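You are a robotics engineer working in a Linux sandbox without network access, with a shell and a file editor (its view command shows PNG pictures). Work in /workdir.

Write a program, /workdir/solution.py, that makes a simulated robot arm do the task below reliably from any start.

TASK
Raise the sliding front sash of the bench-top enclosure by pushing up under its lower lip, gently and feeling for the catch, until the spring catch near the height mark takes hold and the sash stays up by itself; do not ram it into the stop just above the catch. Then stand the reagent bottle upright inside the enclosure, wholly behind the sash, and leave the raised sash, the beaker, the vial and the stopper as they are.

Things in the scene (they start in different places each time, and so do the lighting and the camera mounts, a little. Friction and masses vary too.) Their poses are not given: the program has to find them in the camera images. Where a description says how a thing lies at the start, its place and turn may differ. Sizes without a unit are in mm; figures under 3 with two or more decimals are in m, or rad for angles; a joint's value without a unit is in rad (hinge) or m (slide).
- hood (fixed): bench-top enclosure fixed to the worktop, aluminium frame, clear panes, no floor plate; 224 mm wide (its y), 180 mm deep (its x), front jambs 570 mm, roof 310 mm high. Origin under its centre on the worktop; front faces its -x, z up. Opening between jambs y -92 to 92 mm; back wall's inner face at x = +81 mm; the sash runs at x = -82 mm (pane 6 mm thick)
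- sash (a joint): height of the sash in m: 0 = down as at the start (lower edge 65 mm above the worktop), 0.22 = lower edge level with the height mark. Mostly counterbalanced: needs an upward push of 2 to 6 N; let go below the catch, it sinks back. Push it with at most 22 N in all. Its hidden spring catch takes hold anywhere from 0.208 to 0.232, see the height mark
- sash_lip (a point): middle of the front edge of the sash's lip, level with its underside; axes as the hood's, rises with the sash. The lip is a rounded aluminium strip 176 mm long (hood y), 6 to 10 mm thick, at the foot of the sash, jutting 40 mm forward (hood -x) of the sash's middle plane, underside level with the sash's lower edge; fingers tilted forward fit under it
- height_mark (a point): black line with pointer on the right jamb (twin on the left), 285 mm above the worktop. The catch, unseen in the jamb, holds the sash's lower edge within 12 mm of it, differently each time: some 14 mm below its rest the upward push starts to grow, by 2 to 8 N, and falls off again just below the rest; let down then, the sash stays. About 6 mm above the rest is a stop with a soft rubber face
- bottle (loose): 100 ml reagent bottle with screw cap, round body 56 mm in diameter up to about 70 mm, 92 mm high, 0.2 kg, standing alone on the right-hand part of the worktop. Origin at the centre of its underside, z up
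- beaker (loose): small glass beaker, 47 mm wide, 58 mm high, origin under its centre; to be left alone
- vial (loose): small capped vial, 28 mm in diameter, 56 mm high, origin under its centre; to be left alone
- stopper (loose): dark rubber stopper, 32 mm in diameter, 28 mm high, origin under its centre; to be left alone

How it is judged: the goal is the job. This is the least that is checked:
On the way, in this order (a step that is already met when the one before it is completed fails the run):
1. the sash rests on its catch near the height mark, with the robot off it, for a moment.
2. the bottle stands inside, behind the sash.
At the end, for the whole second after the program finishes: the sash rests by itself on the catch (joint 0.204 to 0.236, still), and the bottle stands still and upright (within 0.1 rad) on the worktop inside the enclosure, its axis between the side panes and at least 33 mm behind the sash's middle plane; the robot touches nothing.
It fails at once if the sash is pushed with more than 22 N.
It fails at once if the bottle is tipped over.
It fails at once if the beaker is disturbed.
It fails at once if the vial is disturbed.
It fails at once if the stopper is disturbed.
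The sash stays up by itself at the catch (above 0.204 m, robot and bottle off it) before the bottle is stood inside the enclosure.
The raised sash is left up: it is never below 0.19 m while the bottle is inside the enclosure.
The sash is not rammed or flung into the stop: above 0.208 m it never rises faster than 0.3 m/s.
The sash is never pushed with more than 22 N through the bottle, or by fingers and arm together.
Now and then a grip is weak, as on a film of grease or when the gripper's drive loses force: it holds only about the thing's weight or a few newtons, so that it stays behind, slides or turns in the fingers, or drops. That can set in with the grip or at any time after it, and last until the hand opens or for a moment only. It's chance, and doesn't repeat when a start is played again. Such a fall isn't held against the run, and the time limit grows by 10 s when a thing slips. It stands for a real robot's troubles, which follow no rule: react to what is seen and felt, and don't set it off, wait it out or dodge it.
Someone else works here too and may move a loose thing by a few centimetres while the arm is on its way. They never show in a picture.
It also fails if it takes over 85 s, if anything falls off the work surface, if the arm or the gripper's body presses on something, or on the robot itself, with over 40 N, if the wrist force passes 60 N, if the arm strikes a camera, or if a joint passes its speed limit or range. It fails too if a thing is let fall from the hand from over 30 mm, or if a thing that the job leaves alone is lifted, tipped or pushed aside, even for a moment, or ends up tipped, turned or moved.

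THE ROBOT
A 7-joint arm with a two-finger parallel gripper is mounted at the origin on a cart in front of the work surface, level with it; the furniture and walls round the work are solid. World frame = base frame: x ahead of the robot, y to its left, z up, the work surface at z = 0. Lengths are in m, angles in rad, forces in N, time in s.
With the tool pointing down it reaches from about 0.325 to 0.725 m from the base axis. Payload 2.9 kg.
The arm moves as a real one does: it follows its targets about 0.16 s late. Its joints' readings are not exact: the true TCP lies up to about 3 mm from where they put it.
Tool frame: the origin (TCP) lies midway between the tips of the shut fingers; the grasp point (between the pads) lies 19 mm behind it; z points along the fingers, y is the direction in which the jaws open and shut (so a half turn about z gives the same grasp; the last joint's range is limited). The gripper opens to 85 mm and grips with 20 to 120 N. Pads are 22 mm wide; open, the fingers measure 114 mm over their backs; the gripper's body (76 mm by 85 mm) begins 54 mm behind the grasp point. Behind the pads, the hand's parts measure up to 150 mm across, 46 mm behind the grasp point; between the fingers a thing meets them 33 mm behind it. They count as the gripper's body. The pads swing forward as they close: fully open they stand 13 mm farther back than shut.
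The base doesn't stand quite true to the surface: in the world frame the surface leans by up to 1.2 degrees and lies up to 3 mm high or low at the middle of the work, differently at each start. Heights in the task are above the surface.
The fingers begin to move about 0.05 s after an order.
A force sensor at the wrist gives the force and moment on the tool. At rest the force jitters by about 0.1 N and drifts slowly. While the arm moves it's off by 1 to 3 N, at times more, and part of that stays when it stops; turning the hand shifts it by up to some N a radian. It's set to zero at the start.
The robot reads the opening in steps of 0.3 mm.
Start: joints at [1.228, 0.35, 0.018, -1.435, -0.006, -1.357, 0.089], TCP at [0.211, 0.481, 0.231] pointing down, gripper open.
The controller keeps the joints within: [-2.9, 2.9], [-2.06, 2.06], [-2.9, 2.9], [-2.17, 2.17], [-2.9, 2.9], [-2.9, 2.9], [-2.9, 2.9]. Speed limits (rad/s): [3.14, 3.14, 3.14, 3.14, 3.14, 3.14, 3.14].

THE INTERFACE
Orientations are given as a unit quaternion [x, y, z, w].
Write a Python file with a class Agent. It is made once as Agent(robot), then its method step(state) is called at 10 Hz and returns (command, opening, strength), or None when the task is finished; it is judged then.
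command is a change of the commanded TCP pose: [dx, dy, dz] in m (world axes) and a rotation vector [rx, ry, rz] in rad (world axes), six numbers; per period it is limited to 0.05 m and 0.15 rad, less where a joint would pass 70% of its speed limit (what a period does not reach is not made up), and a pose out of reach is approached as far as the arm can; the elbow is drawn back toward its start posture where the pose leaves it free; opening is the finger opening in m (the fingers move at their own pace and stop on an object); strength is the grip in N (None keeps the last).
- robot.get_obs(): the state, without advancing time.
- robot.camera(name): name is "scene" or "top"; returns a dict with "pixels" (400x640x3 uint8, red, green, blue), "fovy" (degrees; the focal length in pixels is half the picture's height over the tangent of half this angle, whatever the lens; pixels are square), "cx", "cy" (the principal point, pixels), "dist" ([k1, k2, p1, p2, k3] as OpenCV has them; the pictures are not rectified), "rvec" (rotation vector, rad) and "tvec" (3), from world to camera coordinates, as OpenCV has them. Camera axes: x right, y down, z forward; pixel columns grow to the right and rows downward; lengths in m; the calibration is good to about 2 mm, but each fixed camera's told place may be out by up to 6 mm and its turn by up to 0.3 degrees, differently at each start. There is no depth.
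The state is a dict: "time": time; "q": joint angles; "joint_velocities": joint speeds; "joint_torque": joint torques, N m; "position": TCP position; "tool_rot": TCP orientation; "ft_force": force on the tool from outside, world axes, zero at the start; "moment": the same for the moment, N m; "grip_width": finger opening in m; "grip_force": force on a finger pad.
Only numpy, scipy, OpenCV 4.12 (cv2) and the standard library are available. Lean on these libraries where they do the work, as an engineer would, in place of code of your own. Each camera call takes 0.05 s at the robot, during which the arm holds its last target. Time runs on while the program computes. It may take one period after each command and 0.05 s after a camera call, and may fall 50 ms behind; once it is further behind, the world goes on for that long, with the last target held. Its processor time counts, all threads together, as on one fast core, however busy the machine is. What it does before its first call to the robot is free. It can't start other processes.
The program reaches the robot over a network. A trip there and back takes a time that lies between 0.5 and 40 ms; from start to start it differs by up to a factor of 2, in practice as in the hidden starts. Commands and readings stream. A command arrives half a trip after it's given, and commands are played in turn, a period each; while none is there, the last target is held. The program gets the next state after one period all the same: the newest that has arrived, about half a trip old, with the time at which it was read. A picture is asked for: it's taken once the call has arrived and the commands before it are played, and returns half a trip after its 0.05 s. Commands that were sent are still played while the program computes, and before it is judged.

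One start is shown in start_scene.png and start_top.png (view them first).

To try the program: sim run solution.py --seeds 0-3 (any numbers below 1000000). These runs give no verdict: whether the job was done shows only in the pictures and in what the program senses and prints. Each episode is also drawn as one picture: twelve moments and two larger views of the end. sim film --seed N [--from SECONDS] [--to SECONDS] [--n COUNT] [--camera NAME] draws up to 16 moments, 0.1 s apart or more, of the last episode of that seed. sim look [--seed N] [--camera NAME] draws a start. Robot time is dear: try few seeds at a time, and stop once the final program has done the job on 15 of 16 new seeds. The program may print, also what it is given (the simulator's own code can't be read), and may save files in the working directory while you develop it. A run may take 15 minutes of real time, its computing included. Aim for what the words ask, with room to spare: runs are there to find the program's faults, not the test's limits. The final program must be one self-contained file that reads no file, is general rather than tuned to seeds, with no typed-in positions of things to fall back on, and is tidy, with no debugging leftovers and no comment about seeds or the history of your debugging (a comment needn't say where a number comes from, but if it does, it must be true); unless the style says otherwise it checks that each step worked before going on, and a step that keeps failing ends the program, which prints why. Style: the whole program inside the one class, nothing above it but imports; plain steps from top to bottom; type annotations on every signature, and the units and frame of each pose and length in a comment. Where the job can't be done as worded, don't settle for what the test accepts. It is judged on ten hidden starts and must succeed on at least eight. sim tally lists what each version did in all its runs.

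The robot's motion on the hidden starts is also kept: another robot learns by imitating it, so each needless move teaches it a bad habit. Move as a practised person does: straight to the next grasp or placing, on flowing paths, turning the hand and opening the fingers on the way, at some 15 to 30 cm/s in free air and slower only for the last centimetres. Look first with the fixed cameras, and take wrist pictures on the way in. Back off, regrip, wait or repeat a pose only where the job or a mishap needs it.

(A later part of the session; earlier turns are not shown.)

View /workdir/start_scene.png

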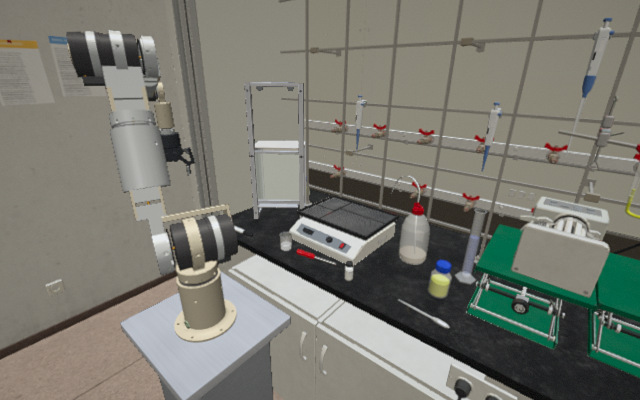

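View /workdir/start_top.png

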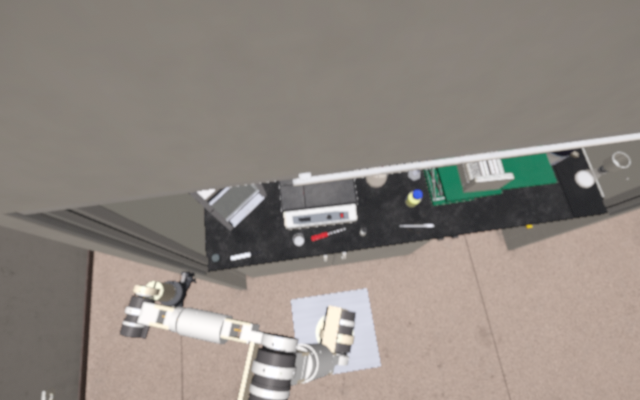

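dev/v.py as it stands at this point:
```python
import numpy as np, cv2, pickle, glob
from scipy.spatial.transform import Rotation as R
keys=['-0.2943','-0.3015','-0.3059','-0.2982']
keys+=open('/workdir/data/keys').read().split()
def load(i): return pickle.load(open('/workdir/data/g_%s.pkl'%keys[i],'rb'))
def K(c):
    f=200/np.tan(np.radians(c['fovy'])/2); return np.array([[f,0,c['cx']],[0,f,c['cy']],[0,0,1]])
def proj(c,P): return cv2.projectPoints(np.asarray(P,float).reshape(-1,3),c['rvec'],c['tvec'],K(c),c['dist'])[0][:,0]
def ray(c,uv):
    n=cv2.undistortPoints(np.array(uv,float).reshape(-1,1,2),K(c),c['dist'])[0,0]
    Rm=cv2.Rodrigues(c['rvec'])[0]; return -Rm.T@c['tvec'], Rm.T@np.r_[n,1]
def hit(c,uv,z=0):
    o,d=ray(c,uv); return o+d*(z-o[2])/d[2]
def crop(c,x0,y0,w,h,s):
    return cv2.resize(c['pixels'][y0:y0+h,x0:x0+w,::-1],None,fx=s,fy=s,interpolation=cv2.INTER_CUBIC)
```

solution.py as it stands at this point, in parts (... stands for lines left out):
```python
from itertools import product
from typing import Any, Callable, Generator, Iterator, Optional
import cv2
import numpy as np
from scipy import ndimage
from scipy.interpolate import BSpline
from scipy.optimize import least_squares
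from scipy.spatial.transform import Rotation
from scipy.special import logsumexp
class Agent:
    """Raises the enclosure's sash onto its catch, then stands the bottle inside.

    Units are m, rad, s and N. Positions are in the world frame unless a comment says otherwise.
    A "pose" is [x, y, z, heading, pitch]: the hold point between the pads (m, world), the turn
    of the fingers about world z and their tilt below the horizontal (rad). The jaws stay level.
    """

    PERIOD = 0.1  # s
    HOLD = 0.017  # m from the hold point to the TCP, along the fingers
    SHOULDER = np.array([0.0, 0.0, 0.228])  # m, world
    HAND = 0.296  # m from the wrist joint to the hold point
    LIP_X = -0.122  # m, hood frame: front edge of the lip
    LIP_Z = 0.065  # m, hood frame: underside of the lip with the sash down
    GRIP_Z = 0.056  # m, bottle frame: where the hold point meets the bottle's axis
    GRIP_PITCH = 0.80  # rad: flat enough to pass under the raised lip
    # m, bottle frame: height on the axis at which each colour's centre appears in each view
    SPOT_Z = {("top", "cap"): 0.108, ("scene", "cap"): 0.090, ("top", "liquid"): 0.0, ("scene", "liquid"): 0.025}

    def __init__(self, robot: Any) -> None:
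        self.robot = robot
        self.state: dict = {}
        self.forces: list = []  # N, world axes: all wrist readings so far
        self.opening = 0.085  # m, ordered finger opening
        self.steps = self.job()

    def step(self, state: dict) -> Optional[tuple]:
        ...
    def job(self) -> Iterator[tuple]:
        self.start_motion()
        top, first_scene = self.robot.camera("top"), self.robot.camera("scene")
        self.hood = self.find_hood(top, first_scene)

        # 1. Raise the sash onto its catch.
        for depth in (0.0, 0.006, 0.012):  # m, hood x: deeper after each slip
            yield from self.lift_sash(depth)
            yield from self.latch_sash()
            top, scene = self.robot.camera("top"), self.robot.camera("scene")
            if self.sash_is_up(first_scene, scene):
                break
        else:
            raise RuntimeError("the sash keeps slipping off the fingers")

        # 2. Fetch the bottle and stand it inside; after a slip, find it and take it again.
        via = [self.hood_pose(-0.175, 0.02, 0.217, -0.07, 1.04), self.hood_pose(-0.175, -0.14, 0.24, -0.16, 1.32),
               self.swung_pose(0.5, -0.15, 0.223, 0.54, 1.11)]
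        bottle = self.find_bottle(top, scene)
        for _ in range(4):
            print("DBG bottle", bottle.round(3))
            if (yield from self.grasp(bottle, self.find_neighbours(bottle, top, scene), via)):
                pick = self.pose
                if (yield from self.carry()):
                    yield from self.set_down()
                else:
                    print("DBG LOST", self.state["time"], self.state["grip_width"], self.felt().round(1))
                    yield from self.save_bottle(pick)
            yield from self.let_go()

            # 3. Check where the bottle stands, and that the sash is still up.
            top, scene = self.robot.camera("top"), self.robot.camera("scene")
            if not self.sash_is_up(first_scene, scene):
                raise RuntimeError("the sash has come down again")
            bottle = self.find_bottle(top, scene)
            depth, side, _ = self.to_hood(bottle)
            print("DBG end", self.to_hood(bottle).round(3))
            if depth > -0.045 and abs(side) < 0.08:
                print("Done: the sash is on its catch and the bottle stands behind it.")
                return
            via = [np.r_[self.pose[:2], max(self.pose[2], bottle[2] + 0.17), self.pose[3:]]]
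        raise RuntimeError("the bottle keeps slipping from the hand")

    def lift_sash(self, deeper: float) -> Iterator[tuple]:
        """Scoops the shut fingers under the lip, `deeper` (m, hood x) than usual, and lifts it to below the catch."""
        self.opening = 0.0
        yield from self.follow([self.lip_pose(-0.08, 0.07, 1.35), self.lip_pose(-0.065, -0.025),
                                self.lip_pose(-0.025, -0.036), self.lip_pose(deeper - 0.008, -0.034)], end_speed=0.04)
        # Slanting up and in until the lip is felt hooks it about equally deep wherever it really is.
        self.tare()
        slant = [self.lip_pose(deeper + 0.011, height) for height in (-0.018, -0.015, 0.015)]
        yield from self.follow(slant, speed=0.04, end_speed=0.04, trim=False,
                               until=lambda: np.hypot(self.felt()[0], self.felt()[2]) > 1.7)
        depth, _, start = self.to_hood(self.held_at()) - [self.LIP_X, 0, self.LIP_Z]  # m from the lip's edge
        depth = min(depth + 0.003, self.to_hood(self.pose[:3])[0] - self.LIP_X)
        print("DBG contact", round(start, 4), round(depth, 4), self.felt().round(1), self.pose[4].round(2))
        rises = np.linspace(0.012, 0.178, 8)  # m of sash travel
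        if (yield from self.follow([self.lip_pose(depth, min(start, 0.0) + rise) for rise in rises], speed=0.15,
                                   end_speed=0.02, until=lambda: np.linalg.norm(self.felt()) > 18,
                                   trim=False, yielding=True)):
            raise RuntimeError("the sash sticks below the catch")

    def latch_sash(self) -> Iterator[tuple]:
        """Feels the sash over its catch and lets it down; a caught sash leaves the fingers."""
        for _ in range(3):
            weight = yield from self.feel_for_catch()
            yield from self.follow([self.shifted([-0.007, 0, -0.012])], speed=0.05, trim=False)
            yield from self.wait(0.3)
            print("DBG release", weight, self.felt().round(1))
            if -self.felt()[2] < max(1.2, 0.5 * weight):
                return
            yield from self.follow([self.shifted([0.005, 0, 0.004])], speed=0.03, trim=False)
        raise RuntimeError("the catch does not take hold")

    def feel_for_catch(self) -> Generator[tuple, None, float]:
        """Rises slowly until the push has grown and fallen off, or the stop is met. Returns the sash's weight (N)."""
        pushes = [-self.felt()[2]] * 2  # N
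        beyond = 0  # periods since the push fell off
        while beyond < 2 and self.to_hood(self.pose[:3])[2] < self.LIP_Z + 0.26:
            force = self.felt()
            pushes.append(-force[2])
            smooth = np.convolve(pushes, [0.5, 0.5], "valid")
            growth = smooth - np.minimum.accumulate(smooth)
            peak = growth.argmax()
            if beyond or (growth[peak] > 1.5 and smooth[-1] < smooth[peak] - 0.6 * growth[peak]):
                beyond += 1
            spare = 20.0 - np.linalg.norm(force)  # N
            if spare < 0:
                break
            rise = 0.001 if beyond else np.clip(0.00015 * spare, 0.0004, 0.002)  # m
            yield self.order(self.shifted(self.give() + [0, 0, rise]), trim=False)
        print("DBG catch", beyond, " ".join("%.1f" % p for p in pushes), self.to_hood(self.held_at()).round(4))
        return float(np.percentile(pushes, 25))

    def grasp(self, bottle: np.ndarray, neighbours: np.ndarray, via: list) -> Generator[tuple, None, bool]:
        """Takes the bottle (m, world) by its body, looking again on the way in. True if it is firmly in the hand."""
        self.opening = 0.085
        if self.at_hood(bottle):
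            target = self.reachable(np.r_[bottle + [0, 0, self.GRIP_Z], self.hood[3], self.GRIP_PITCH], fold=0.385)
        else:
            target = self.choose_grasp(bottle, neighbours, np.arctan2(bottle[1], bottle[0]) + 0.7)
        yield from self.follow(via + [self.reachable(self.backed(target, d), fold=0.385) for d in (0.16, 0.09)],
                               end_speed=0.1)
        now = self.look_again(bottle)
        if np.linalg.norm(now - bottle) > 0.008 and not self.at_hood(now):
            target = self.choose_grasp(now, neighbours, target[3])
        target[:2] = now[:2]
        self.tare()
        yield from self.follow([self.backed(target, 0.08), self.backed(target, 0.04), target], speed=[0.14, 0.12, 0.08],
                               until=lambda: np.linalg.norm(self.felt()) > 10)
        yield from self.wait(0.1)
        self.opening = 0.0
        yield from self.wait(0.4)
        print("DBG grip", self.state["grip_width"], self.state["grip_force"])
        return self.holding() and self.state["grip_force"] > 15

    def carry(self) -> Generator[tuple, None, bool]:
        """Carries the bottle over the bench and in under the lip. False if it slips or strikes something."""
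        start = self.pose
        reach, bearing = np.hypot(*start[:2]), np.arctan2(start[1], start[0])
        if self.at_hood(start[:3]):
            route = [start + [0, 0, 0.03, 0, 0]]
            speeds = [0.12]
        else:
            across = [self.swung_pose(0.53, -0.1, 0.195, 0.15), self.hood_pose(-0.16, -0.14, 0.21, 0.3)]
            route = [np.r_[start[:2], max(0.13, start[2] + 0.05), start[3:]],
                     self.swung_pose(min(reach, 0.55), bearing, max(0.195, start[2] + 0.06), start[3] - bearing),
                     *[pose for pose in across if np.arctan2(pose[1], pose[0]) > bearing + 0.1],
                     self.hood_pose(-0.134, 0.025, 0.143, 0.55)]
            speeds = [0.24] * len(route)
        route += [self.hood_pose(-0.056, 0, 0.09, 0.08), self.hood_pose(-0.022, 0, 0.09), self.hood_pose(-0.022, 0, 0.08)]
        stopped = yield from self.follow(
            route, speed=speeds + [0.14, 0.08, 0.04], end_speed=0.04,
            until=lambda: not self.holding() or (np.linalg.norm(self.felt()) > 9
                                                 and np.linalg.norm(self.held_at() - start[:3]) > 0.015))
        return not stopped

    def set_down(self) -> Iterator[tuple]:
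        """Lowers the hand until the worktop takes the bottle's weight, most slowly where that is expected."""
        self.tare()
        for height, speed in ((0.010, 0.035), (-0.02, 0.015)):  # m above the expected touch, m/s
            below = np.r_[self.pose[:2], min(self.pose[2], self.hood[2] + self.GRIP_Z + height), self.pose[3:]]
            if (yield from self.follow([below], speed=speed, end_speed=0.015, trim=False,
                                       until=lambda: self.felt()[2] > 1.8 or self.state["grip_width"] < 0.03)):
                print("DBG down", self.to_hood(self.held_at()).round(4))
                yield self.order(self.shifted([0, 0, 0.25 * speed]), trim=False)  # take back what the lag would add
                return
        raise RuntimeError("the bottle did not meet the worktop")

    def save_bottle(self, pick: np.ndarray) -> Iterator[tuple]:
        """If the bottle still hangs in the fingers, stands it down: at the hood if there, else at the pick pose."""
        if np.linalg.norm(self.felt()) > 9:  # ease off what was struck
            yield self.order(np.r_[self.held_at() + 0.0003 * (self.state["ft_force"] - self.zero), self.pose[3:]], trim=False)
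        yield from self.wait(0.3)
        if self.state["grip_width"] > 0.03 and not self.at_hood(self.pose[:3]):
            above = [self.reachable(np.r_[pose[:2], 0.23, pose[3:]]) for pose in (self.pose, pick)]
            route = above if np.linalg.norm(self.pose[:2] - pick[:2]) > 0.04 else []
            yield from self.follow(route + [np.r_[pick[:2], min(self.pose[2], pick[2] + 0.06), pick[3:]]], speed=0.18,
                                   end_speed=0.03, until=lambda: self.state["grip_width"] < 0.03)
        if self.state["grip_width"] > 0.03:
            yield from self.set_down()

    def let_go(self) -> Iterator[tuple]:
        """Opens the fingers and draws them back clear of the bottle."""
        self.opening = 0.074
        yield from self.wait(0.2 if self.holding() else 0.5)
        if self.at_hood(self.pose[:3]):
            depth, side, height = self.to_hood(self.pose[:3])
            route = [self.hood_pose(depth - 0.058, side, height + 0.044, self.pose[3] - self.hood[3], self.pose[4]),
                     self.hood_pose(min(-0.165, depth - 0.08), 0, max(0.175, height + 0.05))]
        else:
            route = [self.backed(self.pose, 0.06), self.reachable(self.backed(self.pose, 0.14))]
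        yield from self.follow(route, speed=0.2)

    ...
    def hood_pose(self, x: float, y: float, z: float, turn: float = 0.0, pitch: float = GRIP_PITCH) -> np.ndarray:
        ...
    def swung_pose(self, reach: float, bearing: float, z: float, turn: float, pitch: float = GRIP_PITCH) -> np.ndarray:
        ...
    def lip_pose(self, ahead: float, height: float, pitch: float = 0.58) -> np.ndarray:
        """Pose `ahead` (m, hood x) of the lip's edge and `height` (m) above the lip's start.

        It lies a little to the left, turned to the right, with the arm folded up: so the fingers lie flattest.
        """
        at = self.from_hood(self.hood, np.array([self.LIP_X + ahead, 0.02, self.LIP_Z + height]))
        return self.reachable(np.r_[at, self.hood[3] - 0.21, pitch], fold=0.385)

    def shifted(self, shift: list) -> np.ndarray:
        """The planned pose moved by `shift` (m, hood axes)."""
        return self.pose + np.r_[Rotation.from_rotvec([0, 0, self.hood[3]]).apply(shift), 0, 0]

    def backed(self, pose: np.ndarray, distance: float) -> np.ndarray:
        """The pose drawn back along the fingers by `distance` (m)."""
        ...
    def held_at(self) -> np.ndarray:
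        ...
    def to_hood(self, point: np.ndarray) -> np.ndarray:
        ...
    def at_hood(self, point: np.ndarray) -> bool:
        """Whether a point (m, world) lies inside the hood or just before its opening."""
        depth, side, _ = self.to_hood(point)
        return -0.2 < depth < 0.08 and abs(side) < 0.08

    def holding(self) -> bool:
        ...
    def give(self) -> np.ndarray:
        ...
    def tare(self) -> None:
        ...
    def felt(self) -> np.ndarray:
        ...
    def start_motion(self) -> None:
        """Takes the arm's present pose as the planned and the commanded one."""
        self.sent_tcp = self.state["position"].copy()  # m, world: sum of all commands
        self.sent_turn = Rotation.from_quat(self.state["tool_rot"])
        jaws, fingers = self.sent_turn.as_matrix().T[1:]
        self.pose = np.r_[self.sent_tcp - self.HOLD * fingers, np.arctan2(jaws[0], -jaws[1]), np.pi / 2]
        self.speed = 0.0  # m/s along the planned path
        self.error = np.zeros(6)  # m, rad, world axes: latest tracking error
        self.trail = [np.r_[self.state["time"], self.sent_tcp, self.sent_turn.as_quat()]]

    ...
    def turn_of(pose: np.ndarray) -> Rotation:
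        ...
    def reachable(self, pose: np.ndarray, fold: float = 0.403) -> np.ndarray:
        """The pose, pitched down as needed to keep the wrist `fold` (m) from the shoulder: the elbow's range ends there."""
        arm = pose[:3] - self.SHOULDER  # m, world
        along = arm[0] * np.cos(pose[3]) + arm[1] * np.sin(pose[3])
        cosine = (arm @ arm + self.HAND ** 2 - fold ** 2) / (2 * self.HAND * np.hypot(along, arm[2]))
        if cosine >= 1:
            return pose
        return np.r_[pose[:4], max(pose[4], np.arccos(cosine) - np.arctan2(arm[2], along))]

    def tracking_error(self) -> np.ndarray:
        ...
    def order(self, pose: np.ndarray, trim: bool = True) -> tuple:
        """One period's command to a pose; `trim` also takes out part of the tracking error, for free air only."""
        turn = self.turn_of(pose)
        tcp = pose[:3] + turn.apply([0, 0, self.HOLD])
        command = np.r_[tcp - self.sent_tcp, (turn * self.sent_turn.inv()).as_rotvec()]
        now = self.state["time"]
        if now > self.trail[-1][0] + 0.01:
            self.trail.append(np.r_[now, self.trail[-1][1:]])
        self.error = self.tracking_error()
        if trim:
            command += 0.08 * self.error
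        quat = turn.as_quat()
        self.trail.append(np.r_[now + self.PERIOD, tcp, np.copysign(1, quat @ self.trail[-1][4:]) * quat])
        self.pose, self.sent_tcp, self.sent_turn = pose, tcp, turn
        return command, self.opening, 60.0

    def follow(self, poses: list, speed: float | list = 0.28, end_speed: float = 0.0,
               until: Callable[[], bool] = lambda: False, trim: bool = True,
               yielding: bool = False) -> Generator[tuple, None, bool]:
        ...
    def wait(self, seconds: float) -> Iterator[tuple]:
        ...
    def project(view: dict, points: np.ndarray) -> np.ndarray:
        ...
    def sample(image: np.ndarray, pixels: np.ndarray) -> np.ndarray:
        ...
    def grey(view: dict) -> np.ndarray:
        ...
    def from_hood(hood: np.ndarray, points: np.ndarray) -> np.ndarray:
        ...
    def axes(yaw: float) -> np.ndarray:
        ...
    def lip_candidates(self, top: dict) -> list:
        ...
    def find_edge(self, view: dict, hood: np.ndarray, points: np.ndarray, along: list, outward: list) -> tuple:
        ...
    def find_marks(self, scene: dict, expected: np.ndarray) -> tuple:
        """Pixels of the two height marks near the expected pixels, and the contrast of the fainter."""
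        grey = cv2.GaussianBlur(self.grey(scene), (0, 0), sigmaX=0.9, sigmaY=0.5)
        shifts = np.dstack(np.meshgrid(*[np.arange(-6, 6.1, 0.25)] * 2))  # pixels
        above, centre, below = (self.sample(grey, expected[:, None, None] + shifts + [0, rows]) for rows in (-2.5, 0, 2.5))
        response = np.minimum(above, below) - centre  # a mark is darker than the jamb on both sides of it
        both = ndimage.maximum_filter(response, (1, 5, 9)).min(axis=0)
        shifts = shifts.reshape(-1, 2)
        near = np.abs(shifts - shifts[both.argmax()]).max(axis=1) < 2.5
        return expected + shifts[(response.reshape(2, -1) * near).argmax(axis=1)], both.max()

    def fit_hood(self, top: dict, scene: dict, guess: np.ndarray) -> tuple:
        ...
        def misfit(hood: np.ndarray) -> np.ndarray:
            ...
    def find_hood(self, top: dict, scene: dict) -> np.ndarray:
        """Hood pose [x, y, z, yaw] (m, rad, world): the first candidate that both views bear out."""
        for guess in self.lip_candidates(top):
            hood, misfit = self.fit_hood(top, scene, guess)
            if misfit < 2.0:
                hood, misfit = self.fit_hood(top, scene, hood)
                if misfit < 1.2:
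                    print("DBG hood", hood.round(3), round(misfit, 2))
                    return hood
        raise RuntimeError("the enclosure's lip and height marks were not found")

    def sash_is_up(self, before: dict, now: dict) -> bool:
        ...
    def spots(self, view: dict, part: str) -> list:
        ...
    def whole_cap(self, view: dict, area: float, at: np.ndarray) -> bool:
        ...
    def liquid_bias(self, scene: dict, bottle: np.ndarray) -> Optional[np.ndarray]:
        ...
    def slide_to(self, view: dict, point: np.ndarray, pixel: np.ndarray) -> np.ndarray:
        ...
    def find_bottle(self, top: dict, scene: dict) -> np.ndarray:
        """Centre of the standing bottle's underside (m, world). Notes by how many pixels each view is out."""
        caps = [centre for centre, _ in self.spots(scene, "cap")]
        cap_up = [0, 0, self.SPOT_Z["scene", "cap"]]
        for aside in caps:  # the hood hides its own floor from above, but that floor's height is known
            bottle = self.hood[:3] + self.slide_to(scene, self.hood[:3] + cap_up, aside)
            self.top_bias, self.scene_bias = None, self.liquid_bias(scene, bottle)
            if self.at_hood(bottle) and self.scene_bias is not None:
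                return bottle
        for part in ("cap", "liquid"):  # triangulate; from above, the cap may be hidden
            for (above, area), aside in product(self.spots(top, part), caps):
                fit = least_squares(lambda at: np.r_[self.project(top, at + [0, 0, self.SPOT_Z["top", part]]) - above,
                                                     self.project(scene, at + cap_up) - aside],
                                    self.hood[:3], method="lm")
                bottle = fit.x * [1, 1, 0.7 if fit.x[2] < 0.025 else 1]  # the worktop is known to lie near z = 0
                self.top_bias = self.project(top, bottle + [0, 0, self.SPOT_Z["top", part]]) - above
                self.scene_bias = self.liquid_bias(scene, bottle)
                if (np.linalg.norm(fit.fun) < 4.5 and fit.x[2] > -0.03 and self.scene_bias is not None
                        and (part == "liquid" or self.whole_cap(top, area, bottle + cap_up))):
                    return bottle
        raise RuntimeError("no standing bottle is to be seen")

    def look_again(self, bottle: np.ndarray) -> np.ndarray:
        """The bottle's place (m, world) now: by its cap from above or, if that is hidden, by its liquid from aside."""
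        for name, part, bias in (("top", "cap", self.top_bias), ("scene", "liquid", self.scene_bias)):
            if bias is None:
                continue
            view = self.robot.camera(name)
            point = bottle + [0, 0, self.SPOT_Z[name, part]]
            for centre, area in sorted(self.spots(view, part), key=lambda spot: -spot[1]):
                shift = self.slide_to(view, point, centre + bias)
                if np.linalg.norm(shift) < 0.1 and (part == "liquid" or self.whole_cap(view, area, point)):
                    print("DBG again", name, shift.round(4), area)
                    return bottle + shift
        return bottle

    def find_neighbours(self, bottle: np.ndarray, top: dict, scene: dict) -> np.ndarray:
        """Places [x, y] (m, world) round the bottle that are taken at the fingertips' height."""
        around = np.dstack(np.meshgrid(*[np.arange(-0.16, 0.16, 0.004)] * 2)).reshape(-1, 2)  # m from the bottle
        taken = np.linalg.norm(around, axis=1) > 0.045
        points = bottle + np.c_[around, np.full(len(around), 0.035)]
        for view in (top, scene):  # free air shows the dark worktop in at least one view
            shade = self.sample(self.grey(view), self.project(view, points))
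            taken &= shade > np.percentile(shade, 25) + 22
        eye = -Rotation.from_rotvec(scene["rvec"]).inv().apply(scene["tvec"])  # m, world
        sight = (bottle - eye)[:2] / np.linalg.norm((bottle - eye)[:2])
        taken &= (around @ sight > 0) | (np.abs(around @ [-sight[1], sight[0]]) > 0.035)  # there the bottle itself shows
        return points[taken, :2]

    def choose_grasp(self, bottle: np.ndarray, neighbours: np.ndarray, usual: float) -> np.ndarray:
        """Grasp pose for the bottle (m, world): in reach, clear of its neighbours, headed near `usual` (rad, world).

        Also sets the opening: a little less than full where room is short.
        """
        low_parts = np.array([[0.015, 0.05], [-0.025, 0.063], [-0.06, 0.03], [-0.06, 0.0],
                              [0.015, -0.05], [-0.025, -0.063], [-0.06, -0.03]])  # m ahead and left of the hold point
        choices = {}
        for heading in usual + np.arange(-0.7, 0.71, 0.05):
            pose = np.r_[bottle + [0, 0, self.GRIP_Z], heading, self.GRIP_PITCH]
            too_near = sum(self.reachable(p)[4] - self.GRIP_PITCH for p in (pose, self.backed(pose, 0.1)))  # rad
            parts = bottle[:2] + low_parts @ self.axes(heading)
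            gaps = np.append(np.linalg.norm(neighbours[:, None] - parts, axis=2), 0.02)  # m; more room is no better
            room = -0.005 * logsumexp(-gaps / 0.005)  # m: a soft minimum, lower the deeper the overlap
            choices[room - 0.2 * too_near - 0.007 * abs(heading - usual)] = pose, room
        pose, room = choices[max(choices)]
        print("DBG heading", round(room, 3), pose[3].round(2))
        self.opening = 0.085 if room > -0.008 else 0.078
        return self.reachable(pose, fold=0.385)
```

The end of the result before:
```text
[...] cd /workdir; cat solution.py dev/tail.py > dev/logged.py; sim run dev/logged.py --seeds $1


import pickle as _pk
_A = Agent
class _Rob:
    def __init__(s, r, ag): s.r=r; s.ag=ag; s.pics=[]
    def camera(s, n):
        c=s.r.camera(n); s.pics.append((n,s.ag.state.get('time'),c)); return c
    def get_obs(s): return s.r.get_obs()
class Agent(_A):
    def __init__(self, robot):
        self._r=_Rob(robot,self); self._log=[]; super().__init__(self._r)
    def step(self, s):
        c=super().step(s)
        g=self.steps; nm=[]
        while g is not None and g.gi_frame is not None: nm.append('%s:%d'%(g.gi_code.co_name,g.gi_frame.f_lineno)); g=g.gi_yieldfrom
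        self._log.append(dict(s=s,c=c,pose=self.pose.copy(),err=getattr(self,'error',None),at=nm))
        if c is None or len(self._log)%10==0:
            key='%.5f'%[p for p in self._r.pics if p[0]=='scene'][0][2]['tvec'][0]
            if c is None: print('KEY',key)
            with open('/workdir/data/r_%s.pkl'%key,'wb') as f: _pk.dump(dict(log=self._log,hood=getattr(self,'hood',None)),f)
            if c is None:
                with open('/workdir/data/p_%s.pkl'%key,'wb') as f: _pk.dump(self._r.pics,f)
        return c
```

```bash
cd /workdir/dev; cat > p10.py <<'E'
import sys;sys.path.insert(0,'/workdir')
from v import *
import solution
from solution import Agent
np.set_printoptions(precision=1,suppress=True,linewidth=200)
solution.print=lambda *a:0
L=solution.least_squares;F=[]
def ls(*a,**k):
    r=L(*a,**k);F.append(r);return r
solution.least_squares=ls
S={}
for f in glob.glob('../data/p_*.pkl'):
    P=pickle.load(open(f,'rb'));S['%.4f'%P[1][2]['tvec'][0]]=(P[0][2],P[1][2])
for i in range(16): d=load(i);S['%.4f'%d['scene'][0]['tvec'][0]]=(d['top'][0],d['scene'][0])
a=Agent(None)
for k,(top,sc) in S.items():
    h=a.find_hood(top,sc);f=F[-1].fun
    if f.std()>.5: print(k,(h*1000).round(),round(f.std(),2),f)
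E
python3 p10.py
```

```text
-0.3013 [572. 334.   5. 555.] 0.99 [-0.1 -0.1 -0.1 -0.   0.1  0.1  0.1  0.1  0.3  0.3  0.2  0.2  0.1 -0.  -0.5 -4.3  0.4 -0.6  1.  -0.1  0.7]
-0.2988 [611. 340.   6. 666.] 0.88 [-0.2 -0.1  0.  -0.1 -0.   0.1 -0.   0.1  0.2  0.2  0.2  0.2  0.2  0.2 -0.5 -3.8  0.4 -0.4  0.6 -0.3  0.8]
-0.3102 [568. 344.   3. 460.] 0.54 [-0.2 -0.2 -0.2 -0.1  0.   0.  -0.2 -0.1  0.5  0.4  0.4  0.4  0.3 -1.7 -0.2  0.5 -1.2 -0.5 -0.7 -0.   0.4]
-0.2886 [538. 320.  16. 482.] 0.55 [-0.1 -0.  -0.1 -0.1 -0.1 -0.1 -0.2 -0.1  0.3  0.2  0.3  0.4  0.4  0.3  0.3  0.3 -0.2 -0.5  0.3 -0.5  2.3]
```

```bash
cd /workdir; sed -i 's/if misfit < 1.2:/if misfit < 1.5:/' solution.py; cd dev; python3 p8.py
cat > p11.py <<'E'
exec(open('p10.py').read().split('a=Agent')[0])
a=Agent(None);bad=[]
for k,(top,sc) in S.items():
    h=a.find_hood(top,sc)
    for g in a.lip_candidates(top):
        e,m=a.fit_hood(top,sc,g)
        if m<2:
            e,m=a.fit_hood(top,sc,e)
            d=np.linalg.norm(a.from_hood(e,np.array([-.122,0,0]))-a.from_hood(h,np.array([-.122,0,0])))*1e3
            if d>3 and m<3: bad.append((round(m,2),round(d)))
print(sorted(bad))
E
python3 p11.py
```

```text
29 cpu 0.17878128599999954 
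edge [0.562 0.576 0.592 0.592 0.594 0.594 0.594 0.594 0.598 0.598 0.608 0.61  0.612 0.612 0.614 0.614 0.62  0.622 0.622 0.626 0.628 0.628 0.628 0.636 0.646 0.65  0.652 0.652 0.654] 
end [0.438 0.462 0.468 0.471 0.484 0.491 0.498 0.498 0.503 0.504 0.507 0.507 0.513 0.515 0.52  0.521 0.523 0.525 0.526 0.53  0.532 0.533 0.534 0.538 0.541 0.552 0.556 0.569 0.577]
0.02 [ 0  0  0  0  0  0  0  0  0  0  0  0  0  0  0  0  0  0  0  0  0  0  0  0  0  0  0  3 10]
0.0 [1 1 1 1 1 2 2 2 2 3 3 3 3 3 3 3 4 5 5 5 6 6 6 6 7 7 7 7 8]
-0.015 [1 1 1 1 2 2 2 2 2 2 2 3 3 3 3 3 3 3 3 4 4 4 4 5 5 5 7 8 9]
-0.03 [ 1  1  2  2  3  3  3  3  3  3  4  5  5  6  6  6  7  7  7  8  9  9  9  9 10 10 11 11 13]
[[ 0  1  1  1  1  2  2  2  2  2  2  2  3  3  3  4  4  4  4  4  4  5  5  5  5  6  6  6  8]
 [ 0  1  1  1  1  1  2  2  2  2  2  2  3  3  3  3  3  3  3  4  4  5  5  5  5  5  6  6  7]
 [ 1  2  2  2  3  3  3  5  5  5  6  6  7  7  7  8  8  8  8  8  8  9  9 10 11 11 11 13 14]
 [ 8  8  9  9 10 12 12 12 13 13 14 14 14 14 15 16 16 16 17 17 17 18 20 21 25 99 99 99 99]]
[0.12 0.2  0.2  0.22 0.22 0.24 0.24 0.26 0.26 0.27 0.28 0.3  0.3  0.35 0.35 0.35 0.35 0.37 0.38 0.39 0.4  0.41 0.42 0.44 0.48 0.54 0.55 0.88 0.99] 1.33
[(np.float64(0.85), 10), (np.float64(0.87), 10), (np.float64(1.03), 10)]
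```

```bash
cd /workdir; cp solution.py dev/sol_dbg.py; python3 - <<'E'
s=open('solution.py').read()
s=''.join(l for l in s.splitlines(True) if 'print("DBG' not in l)
def rep(a,b):
    global s
    assert s.count(a)==1,(a,s.count(a))
    s=s.replace(a,b)
rep('''    PERIOD = 0.1  # s
''','''    PERIOD = 0.1  # s
    STRENGTH = 60.0  # N of grip
    EMPTY = 0.03  # m: a finger opening below this holds neither the bottle's body nor its cap
''')
rep('''    GRIP_PITCH = 0.80  # rad: flat enough to pass under the raised lip
''','''    GRIP_PITCH = 0.80  # rad below the horizontal: flat enough to pass under the raised lip
''')
rep('''        self.opening = 0.085  # m, ordered finger opening
''','''        self.zero = np.zeros(3)  # N, world axes: the wrist reading at the last tare
        self.opening = 0.085  # m, ordered finger opening
        self.hood = np.zeros(4)  # [x, y, z, yaw] (m, rad, world), set from the first pictures
        self.top_bias: Optional[np.ndarray] = None  # pixels by which each view is out at the bottle
        self.scene_bias: Optional[np.ndarray] = None
''')
rep('''        via = [self.hood_pose(-0.175, 0.02, 0.217, -0.07, 1.04), self.hood_pose(-0.175, -0.14, 0.24, -0.16, 1.32),
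               self.swung_pose(0.5, -0.15, 0.223, 0.54, 1.11)]
''','''        via = [self.hood_pose(-0.175, 0.02, 0.217, -0.07, 1.04),  # m, rad, hood frame: out from under the lip
               self.hood_pose(-0.175, -0.14, 0.24, -0.16, 1.32),  # m, rad, hood frame: past the right jamb
               self.swung_pose(0.5, -0.15, 0.223, 0.54, 1.11)]  # m, rad, about the base: on to the right
''')
rep('''            depth, side, _ = self.to_hood(bottle)
            if depth >''','''            depth, side, _ = self.to_hood(bottle)  # m, hood frame
            if depth >''')
rep('''            via = [np.r_[self.pose[:2], max(self.pose[2], bottle[2] + 0.17), self.pose[3:]]]
''','''            via = [np.r_[self.pose[:2], max(self.pose[2], bottle[2] + 0.17), self.pose[3:]]]  # m, world: above its cap
''')
rep('''        yield from self.follow([self.lip_pose(-0.08, 0.07, 1.35), self.lip_pose(-0.065, -0.025),
                                self.lip_pose(-0.025, -0.036), self.lip_pose(deeper - 0.008, -0.034)], end_speed=0.04)
''','''        scoop = [self.lip_pose(-0.08, 0.07, 1.35), self.lip_pose(-0.065, -0.025),  # m from the lip's edge, hood axes
                 self.lip_pose(-0.025, -0.036), self.lip_pose(deeper - 0.008, -0.034)]
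        yield from self.follow(scoop, end_speed=0.04)
''')
rep('''(-0.018, -0.015, 0.015)]
''','''(-0.018, -0.015, 0.015)]  # m, as above
''')
rep('''  # m from the lip's edge
        depth = min''','''  # m, as above
        depth = min''')
rep('''            yield from self.follow([self.shifted([-0.007, 0, -0.012])], speed=0.05, trim=False)
''','''            yield from self.follow([self.shifted([-0.007, 0, -0.012])], speed=0.05, trim=False)  # m, hood axes
''')
rep('''            yield from self.follow([self.shifted([0.005, 0, 0.004])], speed=0.03, trim=False)
''','''            yield from self.follow([self.shifted([0.005, 0, 0.004])], speed=0.03, trim=False)  # m, hood axes
''')
rep('''< self.LIP_Z + 0.26:
''','''< self.LIP_Z + 0.26:  # m, hood frame: past the stop
''')
rep('''            rise = 0.001 if beyond else np.clip(0.00015 * spare, 0.0004, 0.002)  # m
''','''            rise = 0.001 if beyond else np.clip(0.00015 * spare, 0.0004, 0.002)  # m, world z
''')
rep('''        yield from self.follow(via + [self.reachable(self.backed(target, d), fold=0.385) for d in (0.16, 0.09)],
                               end_speed=0.1)
        now = self.look_again(bottle)
''','''        way_in = [self.reachable(self.backed(target, back), fold=0.385) for back in (0.16, 0.09)]  # m along the fingers
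        yield from self.follow(via + way_in, end_speed=0.1)
        now = self.look_again(bottle)  # m, world
''')
rep('''        yield from self.follow([self.backed(target, 0.08), self.backed(target, 0.04), target], speed=[0.14, 0.12, 0.08],
                               until=lambda: np.linalg.norm(self.felt()) > 10)
''','''        way_in = [self.backed(target, back) for back in (0.08, 0.04, 0.0)]  # m along the fingers
        yield from self.follow(way_in, speed=[0.14, 0.12, 0.08], until=lambda: np.linalg.norm(self.felt()) > 10)
''')
rep('''np.arctan2(start[1], start[0])
''','''np.arctan2(start[1], start[0])  # m, rad, about the base
''')
rep('''            route = [start + [0, 0, 0.03, 0, 0]]
            speeds = [0.12]
        else:
''','''            route = [start + [0, 0, 0.03, 0, 0]]  # m, world: just off the worktop
            speeds = [0.12]  # m/s
        else:
            # Straight up (m, world), round over the other things (m, rad, about the base), to the opening (m, hood frame).
''')
rep('''            speeds = [0.24] * len(route)
        route += [self.hood_pose(-0.056, 0, 0.09, 0.08), self.hood_pose(-0.022, 0, 0.09), self.hood_pose(-0.022, 0, 0.08)]
''','''            speeds = [0.24] * len(route)  # m/s
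        route += [self.hood_pose(-0.056, 0, 0.09, 0.08),  # m, rad, hood frame: under the sash to just above the place
                  self.hood_pose(-0.022, 0, 0.09), self.hood_pose(-0.022, 0, 0.08)]
''')
rep('''            # Straight up (m, world), round over the other things (m, rad, about the base), to the opening (m, hood frame).
''','''            # Up (m, world), round over the other things (m, rad, about the base), to the opening (m, hood frame).
''')
rep('''            yield self.order(np.r_[self.held_at() + 0.0003 * (self.state["ft_force"] - self.zero), self.pose[3:]], trim=False)
''','''            away = 0.0003 * (self.state["ft_force"] - self.zero)  # m, world
            yield self.order(np.r_[self.held_at() + away, self.pose[3:]], trim=False)
''')
rep('''for pose in (self.pose, pick)]
''','''for pose in (self.pose, pick)]  # m, world
''')
s=s.replace('self.state["grip_width"] < 0.03','self.state["grip_width"] < self.EMPTY').replace('self.state["grip_width"] > 0.03','self.state["grip_width"] > self.EMPTY')
rep('''            depth, side, height = self.to_hood(self.pose[:3])
''','''            depth, side, height = self.to_hood(self.pose[:3])  # m, hood frame, as is the route
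''')
rep('''self.reachable(self.backed(self.pose, 0.14))]
''','''self.reachable(self.backed(self.pose, 0.14))]  # m along the fingers
''')
rep('''        self.opening = 0.074
''','''        self.opening = 0.074  # m
''')
s=s.replace('''        self.opening = 0.085
''','''        self.opening = 0.085  # m
''').replace('''        self.opening = 0.0
''','''        self.opening = 0.0  # m
''')
rep('else 0.078\n','else 0.078  # m\n')
rep('def shifted(self, shift: list)','def shifted(self, shift: list | np.ndarray)')
rep('''        depth, side, _ = self.to_hood(point)
''','''        depth, side, _ = self.to_hood(point)  # m, hood frame
''')
rep('''< 0.062
''','''< 0.062  # m
''')
rep('self.opening, 60.0','self.opening, self.STRENGTH')
rep('''        """The pose, pitched down as needed to keep the wrist `fold` (m) from the shoulder: the elbow's range ends there."""
''','''        """The pose, pitched down as needed to keep the wrist `fold` (m) from the shoulder, within the elbow's range."""
''')
rep('''        tcp = pose[:3] + turn.apply([0, 0, self.HOLD])
''','''        tcp = pose[:3] + turn.apply([0, 0, self.HOLD])  # m, world
''')
rep('''        self.trail = [np.r_[self.state["time"], self.sent_tcp, self.sent_turn.as_quat()]]
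''','''        # Targets so far, each as [time due (s), TCP (m, world), orientation (world)].
        self.trail = [np.r_[self.state["time"], self.sent_tcp, self.sent_turn.as_quat()]]
''')
rep('''        above, centre, below = (self.sample(grey, expected[:, None, None] + shifts + [0, rows]) for rows in (-2.5, 0, 2.5))
''','''        above, centre, below = (self.sample(grey, expected[:, None, None] + shifts + [0, rows])
                                for rows in (-2.5, 0, 2.5))
''')
rep('''        cap_up = [0, 0, self.SPOT_Z["scene", "cap"]]
''','''        cap_up = [0, 0, self.SPOT_Z["scene", "cap"]]  # m, bottle frame
''')
rep('''            point = bottle + [0, 0, self.SPOT_Z[name, part]]
''','''            point = bottle + [0, 0, self.SPOT_Z[name, part]]  # m, world, as is the shift
''')
rep('''np.full(len(around), 0.035)]
''','''np.full(len(around), 0.035)]  # m, world
''')
rep('''            parts = bottle[:2] + low_parts @ self.axes(heading)
''','''            parts = bottle[:2] + low_parts @ self.axes(heading)  # m, world
''')
rep('''        low_parts = np.array([[0.015, 0.05], [-0.025, 0.063], [-0.06, 0.03], [-0.06, 0.0],
                              [0.015, -0.05], [-0.025, -0.063], [-0.06, -0.03]])  # m ahead and left of the hold point
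''','''        # The parts of the open hand that come low, in m ahead and left of the hold point.
        low_parts = np.array([[0.015, 0.05], [-0.025, 0.063], [-0.06, 0.03], [-0.06, 0.0],
                              [0.015, -0.05], [-0.025, -0.063], [-0.06, -0.03]])
''')
open('solution.py','w').write(s)
E
awk 'length>120{print FILENAME":"FNR": "length": "$0}' solution.py; python3 -c "import solution"; python3 -m pyflakes solution.py 2>&1 | head; sed -n 13,232p solution.py
```

```text
solution.py:509: 122:         """Pixels from the liquid to its expected place in a bottle standing at `bottle` (m, world); None if not there."""
solution.py:564: 121:         taken &= (around @ sight > 0) | (np.abs(around @ [-sight[1], sight[0]]) > 0.035)  # there the bottle itself shows
class Agent:
    """Raises the enclosure's sash onto its catch, then stands the bottle inside.

    Units are m, rad, s and N. Positions are in the world frame unless a comment says otherwise.
    A "pose" is [x, y, z, heading, pitch]: the hold point between the pads (m, world), the turn
    of the fingers about world z and their tilt below the horizontal (rad). The jaws stay level.
    """

    PERIOD = 0.1  # s
    STRENGTH = 60.0  # N of grip
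    EMPTY = 0.03  # m: a finger opening below this holds neither the bottle's body nor its cap
    HOLD = 0.017  # m from the hold point to the TCP, along the fingers
    SHOULDER = np.array([0.0, 0.0, 0.228])  # m, world
    HAND = 0.296  # m from the wrist joint to the hold point
    LIP_X = -0.122  # m, hood frame: front edge of the lip
    LIP_Z = 0.065  # m, hood frame: underside of the lip with the sash down
    GRIP_Z = 0.056  # m, bottle frame: where the hold point meets the bottle's axis
    GRIP_PITCH = 0.80  # rad below the horizontal: flat enough to pass under the raised lip
    # m, bottle frame: height on the axis at which each colour's centre appears in each view
    SPOT_Z = {("top", "cap"): 0.108, ("scene", "cap"): 0.090, ("top", "liquid"): 0.0, ("scene", "liquid"): 0.025}

    def __init__(self, robot: Any) -> None:
        self.robot = robot
        self.state: dict = {}
        self.forces: list = []  # N, world axes: all wrist readings so far
        self.zero = np.zeros(3)  # N, world axes: the wrist reading at the last tare
        self.opening = 0.085  # m, ordered finger opening
        self.hood = np.zeros(4)  # [x, y, z, yaw] (m, rad, world), set from the first pictures
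        self.top_bias: Optional[np.ndarray] = None  # pixels by which each view is out at the bottle
        self.scene_bias: Optional[np.ndarray] = None
        self.steps = self.job()

    def step(self, state: dict) -> Optional[tuple]:
        self.state = state
        self.forces.append(state["ft_force"])
        try:
            return next(self.steps, None)
        except RuntimeError as reason:
            print("Stopped:", reason)
            return None

    # ------------------------------------------------------------------ the job

    def job(self) -> Iterator[tuple]:
        self.start_motion()
        top, first_scene = self.robot.camera("top"), self.robot.camera("scene")
        self.hood = self.find_hood(top, first_scene)

        # 1. Raise the sash onto its catch.
        for depth in (0.0, 0.006, 0.012):  # m, hood x: deeper after each slip
            yield from self.lift_sash(depth)
            yield from self.latch_sash()
            top, scene = self.robot.camera("top"), self.robot.camera("scene")
            if self.sash_is_up(first_scene, scene):
                break
        else:
            raise RuntimeError("the sash keeps slipping off the fingers")

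        # 2. Fetch the bottle and stand it inside; after a slip, find it and take it again.
        via = [self.hood_pose(-0.175, 0.02, 0.217, -0.07, 1.04),  # m, rad, hood frame: out from under the lip
               self.hood_pose(-0.175, -0.14, 0.24, -0.16, 1.32),  # m, rad, hood frame: past the right jamb
               self.swung_pose(0.5, -0.15, 0.223, 0.54, 1.11)]  # m, rad, about the base: on to the right
        bottle = self.find_bottle(top, scene)
        for _ in range(4):
            if (yield from self.grasp(bottle, self.find_neighbours(bottle, top, scene), via)):
                pick = self.pose
                if (yield from self.carry()):
                    yield from self.set_down()
                else:
                    yield from self.save_bottle(pick)
            yield from self.let_go()

            # 3. Check where the bottle stands, and that the sash is still up.
            top, scene = self.robot.camera("top"), self.robot.camera("scene")
            if not self.sash_is_up(first_scene, scene):
                raise RuntimeError("the sash has come down again")
            bottle = self.find_bottle(top, scene)
            depth, side, _ = self.to_hood(bottle)  # m, hood frame
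            if depth > -0.045 and abs(side) < 0.08:
                print("Done: the sash is on its catch and the bottle stands behind it.")
                return
            via = [np.r_[self.pose[:2], max(self.pose[2], bottle[2] + 0.17), self.pose[3:]]]  # m, world: above its cap
        raise RuntimeError("the bottle keeps slipping from the hand")

    def lift_sash(self, deeper: float) -> Iterator[tuple]:
        """Scoops the shut fingers under the lip, `deeper` (m, hood x) than usual, and lifts it to below the catch."""
        self.opening = 0.0  # m
        scoop = [self.lip_pose(-0.08, 0.07, 1.35), self.lip_pose(-0.065, -0.025),  # m from the lip's edge, hood axes
                 self.lip_pose(-0.025, -0.036), self.lip_pose(deeper - 0.008, -0.034)]
        yield from self.follow(scoop, end_speed=0.04)
        # Slanting up and in until the lip is felt hooks it about equally deep wherever it really is.
        self.tare()
        slant = [self.lip_pose(deeper + 0.011, height) for height in (-0.018, -0.015, 0.015)]  # m, as above
        yield from self.follow(slant, speed=0.04, end_speed=0.04, trim=False,
                               until=lambda: np.hypot(self.felt()[0], self.felt()[2]) > 1.7)
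        depth, _, start = self.to_hood(self.held_at()) - [self.LIP_X, 0, self.LIP_Z]  # m, as above
        depth = min(depth + 0.003, self.to_hood(self.pose[:3])[0] - self.LIP_X)
        rises = np.linspace(0.012, 0.178, 8)  # m of sash travel
        if (yield from self.follow([self.lip_pose(depth, min(start, 0.0) + rise) for rise in rises], speed=0.15,
                                   end_speed=0.02, until=lambda: np.linalg.norm(self.felt()) > 18,
                                   trim=False, yielding=True)):
            raise RuntimeError("the sash sticks below the catch")

    def latch_sash(self) -> Iterator[tuple]:
        """Feels the sash over its catch and lets it down; a caught sash leaves the fingers."""
        for _ in range(3):
            weight = yield from self.feel_for_catch()
            yield from self.follow([self.shifted([-0.007, 0, -0.012])], speed=0.05, trim=False)  # m, hood axes
            yield from self.wait(0.3)
            if -self.felt()[2] < max(1.2, 0.5 * weight):
                return
            yield from self.follow([self.shifted([0.005, 0, 0.004])], speed=0.03, trim=False)  # m, hood axes
        raise RuntimeError("the catch does not take hold")

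    def feel_for_catch(self) -> Generator[tuple, None, float]:
        """Rises slowly until the push has grown and fallen off, or the stop is met. Returns the sash's weight (N)."""
        pushes = [-self.felt()[2]] * 2  # N
        beyond = 0  # periods since the push fell off
        while beyond < 2 and self.to_hood(self.pose[:3])[2] < self.LIP_Z + 0.26:  # m, hood frame: past the stop
            force = self.felt()
            pushes.append(-force[2])
            smooth = np.convolve(pushes, [0.5, 0.5], "valid")
            growth = smooth - np.minimum.accumulate(smooth)
            peak = growth.argmax()
            if beyond or (growth[peak] > 1.5 and smooth[-1] < smooth[peak] - 0.6 * growth[peak]):
                beyond += 1
            spare = 20.0 - np.linalg.norm(force)  # N
            if spare < 0:
                break
            rise = 0.001 if beyond else np.clip(0.00015 * spare, 0.0004, 0.002)  # m, world z
            yield self.order(self.shifted(self.give() + [0, 0, rise]), trim=False)
        return float(np.percentile(pushes, 25))

    def grasp(self, bottle: np.ndarray, neighbours: np.ndarray, via: list) -> Generator[tuple, None, bool]:
        """Takes the bottle (m, world) by its body, looking again on the way in. True if it is firmly in the hand."""
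        self.opening = 0.085  # m
        if self.at_hood(bottle):
            target = self.reachable(np.r_[bottle + [0, 0, self.GRIP_Z], self.hood[3], self.GRIP_PITCH], fold=0.385)
        else:
            target = self.choose_grasp(bottle, neighbours, np.arctan2(bottle[1], bottle[0]) + 0.7)
        way_in = [self.reachable(self.backed(target, back), fold=0.385) for back in (0.16, 0.09)]  # m along the fingers
        yield from self.follow(via + way_in, end_speed=0.1)
        now = self.look_again(bottle)  # m, world
        if np.linalg.norm(now - bottle) > 0.008 and not self.at_hood(now):
            target = self.choose_grasp(now, neighbours, target[3])
        target[:2] = now[:2]
        self.tare()
        way_in = [self.backed(target, back) for back in (0.08, 0.04, 0.0)]  # m along the fingers
        yield from self.follow(way_in, speed=[0.14, 0.12, 0.08], until=lambda: np.linalg.norm(self.felt()) > 10)
        yield from self.wait(0.1)
        self.opening = 0.0  # m
        yield from self.wait(0.4)
        return self.holding() and self.state["grip_force"] > 15

    def carry(self) -> Generator[tuple, None, bool]:
        """Carries the bottle over the bench and in under the lip. False if it slips or strikes something."""
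        start = self.pose
        reach, bearing = np.hypot(*start[:2]), np.arctan2(start[1], start[0])  # m, rad, about the base
        if self.at_hood(start[:3]):
            route = [start + [0, 0, 0.03, 0, 0]]  # m, world: just off the worktop
            speeds = [0.12]  # m/s
        else:
            # Up (m, world), round over the other things (m, rad, about the base), to the opening (m, hood frame).
            across = [self.swung_pose(0.53, -0.1, 0.195, 0.15), self.hood_pose(-0.16, -0.14, 0.21, 0.3)]
            route = [np.r_[start[:2], max(0.13, start[2] + 0.05), start[3:]],
                     self.swung_pose(min(reach, 0.55), bearing, max(0.195, start[2] + 0.06), start[3] - bearing),
                     *[pose for pose in across if np.arctan2(pose[1], pose[0]) > bearing + 0.1],
                     self.hood_pose(-0.134, 0.025, 0.143, 0.55)]
            speeds = [0.24] * len(route)  # m/s
        route += [self.hood_pose(-0.056, 0, 0.09, 0.08),  # m, rad, hood frame: under the sash to just above the place
                  self.hood_pose(-0.022, 0, 0.09), self.hood_pose(-0.022, 0, 0.08)]
        stopped = yield from self.follow(
            route, speed=speeds + [0.14, 0.08, 0.04], end_speed=0.04,
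            until=lambda: not self.holding() or (np.linalg.norm(self.felt()) > 9
                                                 and np.linalg.norm(self.held_at() - start[:3]) > 0.015))
        return not stopped

    def set_down(self) -> Iterator[tuple]:
        """Lowers the hand until the worktop takes the bottle's weight, most slowly where that is expected."""
        self.tare()
        for height, speed in ((0.010, 0.035), (-0.02, 0.015)):  # m above the expected touch, m/s
            below = np.r_[self.pose[:2], min(self.pose[2], self.hood[2] + self.GRIP_Z + height), self.pose[3:]]
            if (yield from self.follow([below], speed=speed, end_speed=0.015, trim=False,
                                       until=lambda: self.felt()[2] > 1.8 or self.state["grip_width"] < self.EMPTY)):
                yield self.order(self.shifted([0, 0, 0.25 * speed]), trim=False)  # take back what the lag would add
                return
        raise RuntimeError("the bottle did not meet the worktop")

    def save_bottle(self, pick: np.ndarray) -> Iterator[tuple]:
        """If the bottle still hangs in the fingers, stands it down: at the hood if there, else at the pick pose."""
        if np.linalg.norm(self.felt()) > 9:  # ease off what was struck
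            away = 0.0003 * (self.state["ft_force"] - self.zero)  # m, world
            yield self.order(np.r_[self.held_at() + away, self.pose[3:]], trim=False)
        yield from self.wait(0.3)
        if self.state["grip_width"] > self.EMPTY and not self.at_hood(self.pose[:3]):
            above = [self.reachable(np.r_[pose[:2], 0.23, pose[3:]]) for pose in (self.pose, pick)]  # m, world
            route = above if np.linalg.norm(self.pose[:2] - pick[:2]) > 0.04 else []
            yield from self.follow(route + [np.r_[pick[:2], min(self.pose[2], pick[2] + 0.06), pick[3:]]], speed=0.18,
                                   end_speed=0.03, until=lambda: self.state["grip_width"] < self.EMPTY)
        if self.state["grip_width"] > self.EMPTY:
            yield from self.set_down()

    def let_go(self) -> Iterator[tuple]:
        """Opens the fingers and draws them back clear of the bottle."""
        self.opening = 0.074  # m
        yield from self.wait(0.2 if self.holding() else 0.5)
        if self.at_hood(self.pose[:3]):
            depth, side, height = self.to_hood(self.pose[:3])  # m, hood frame, as is the route
            route = [self.hood_pose(depth - 0.058, side, height + 0.044, self.pose[3] - self.hood[3], self.pose[4]),
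                     self.hood_pose(min(-0.165, depth - 0.08), 0, max(0.175, height + 0.05))]
        else:
            route = [self.backed(self.pose, 0.06), self.reachable(self.backed(self.pose, 0.14))]  # m along the fingers
        yield from self.follow(route, speed=0.2)

    # ------------------------------------------------------------------ poses and readings

    def hood_pose(self, x: float, y: float, z: float, turn: float = 0.0, pitch: float = GRIP_PITCH) -> np.ndarray:
        """Pose at x, y, z (m, hood frame), headed `turn` (rad) left of the hood's x."""
        return self.reachable(np.r_[self.from_hood(self.hood, np.array([x, y, z])), self.hood[3] + turn, pitch])
```

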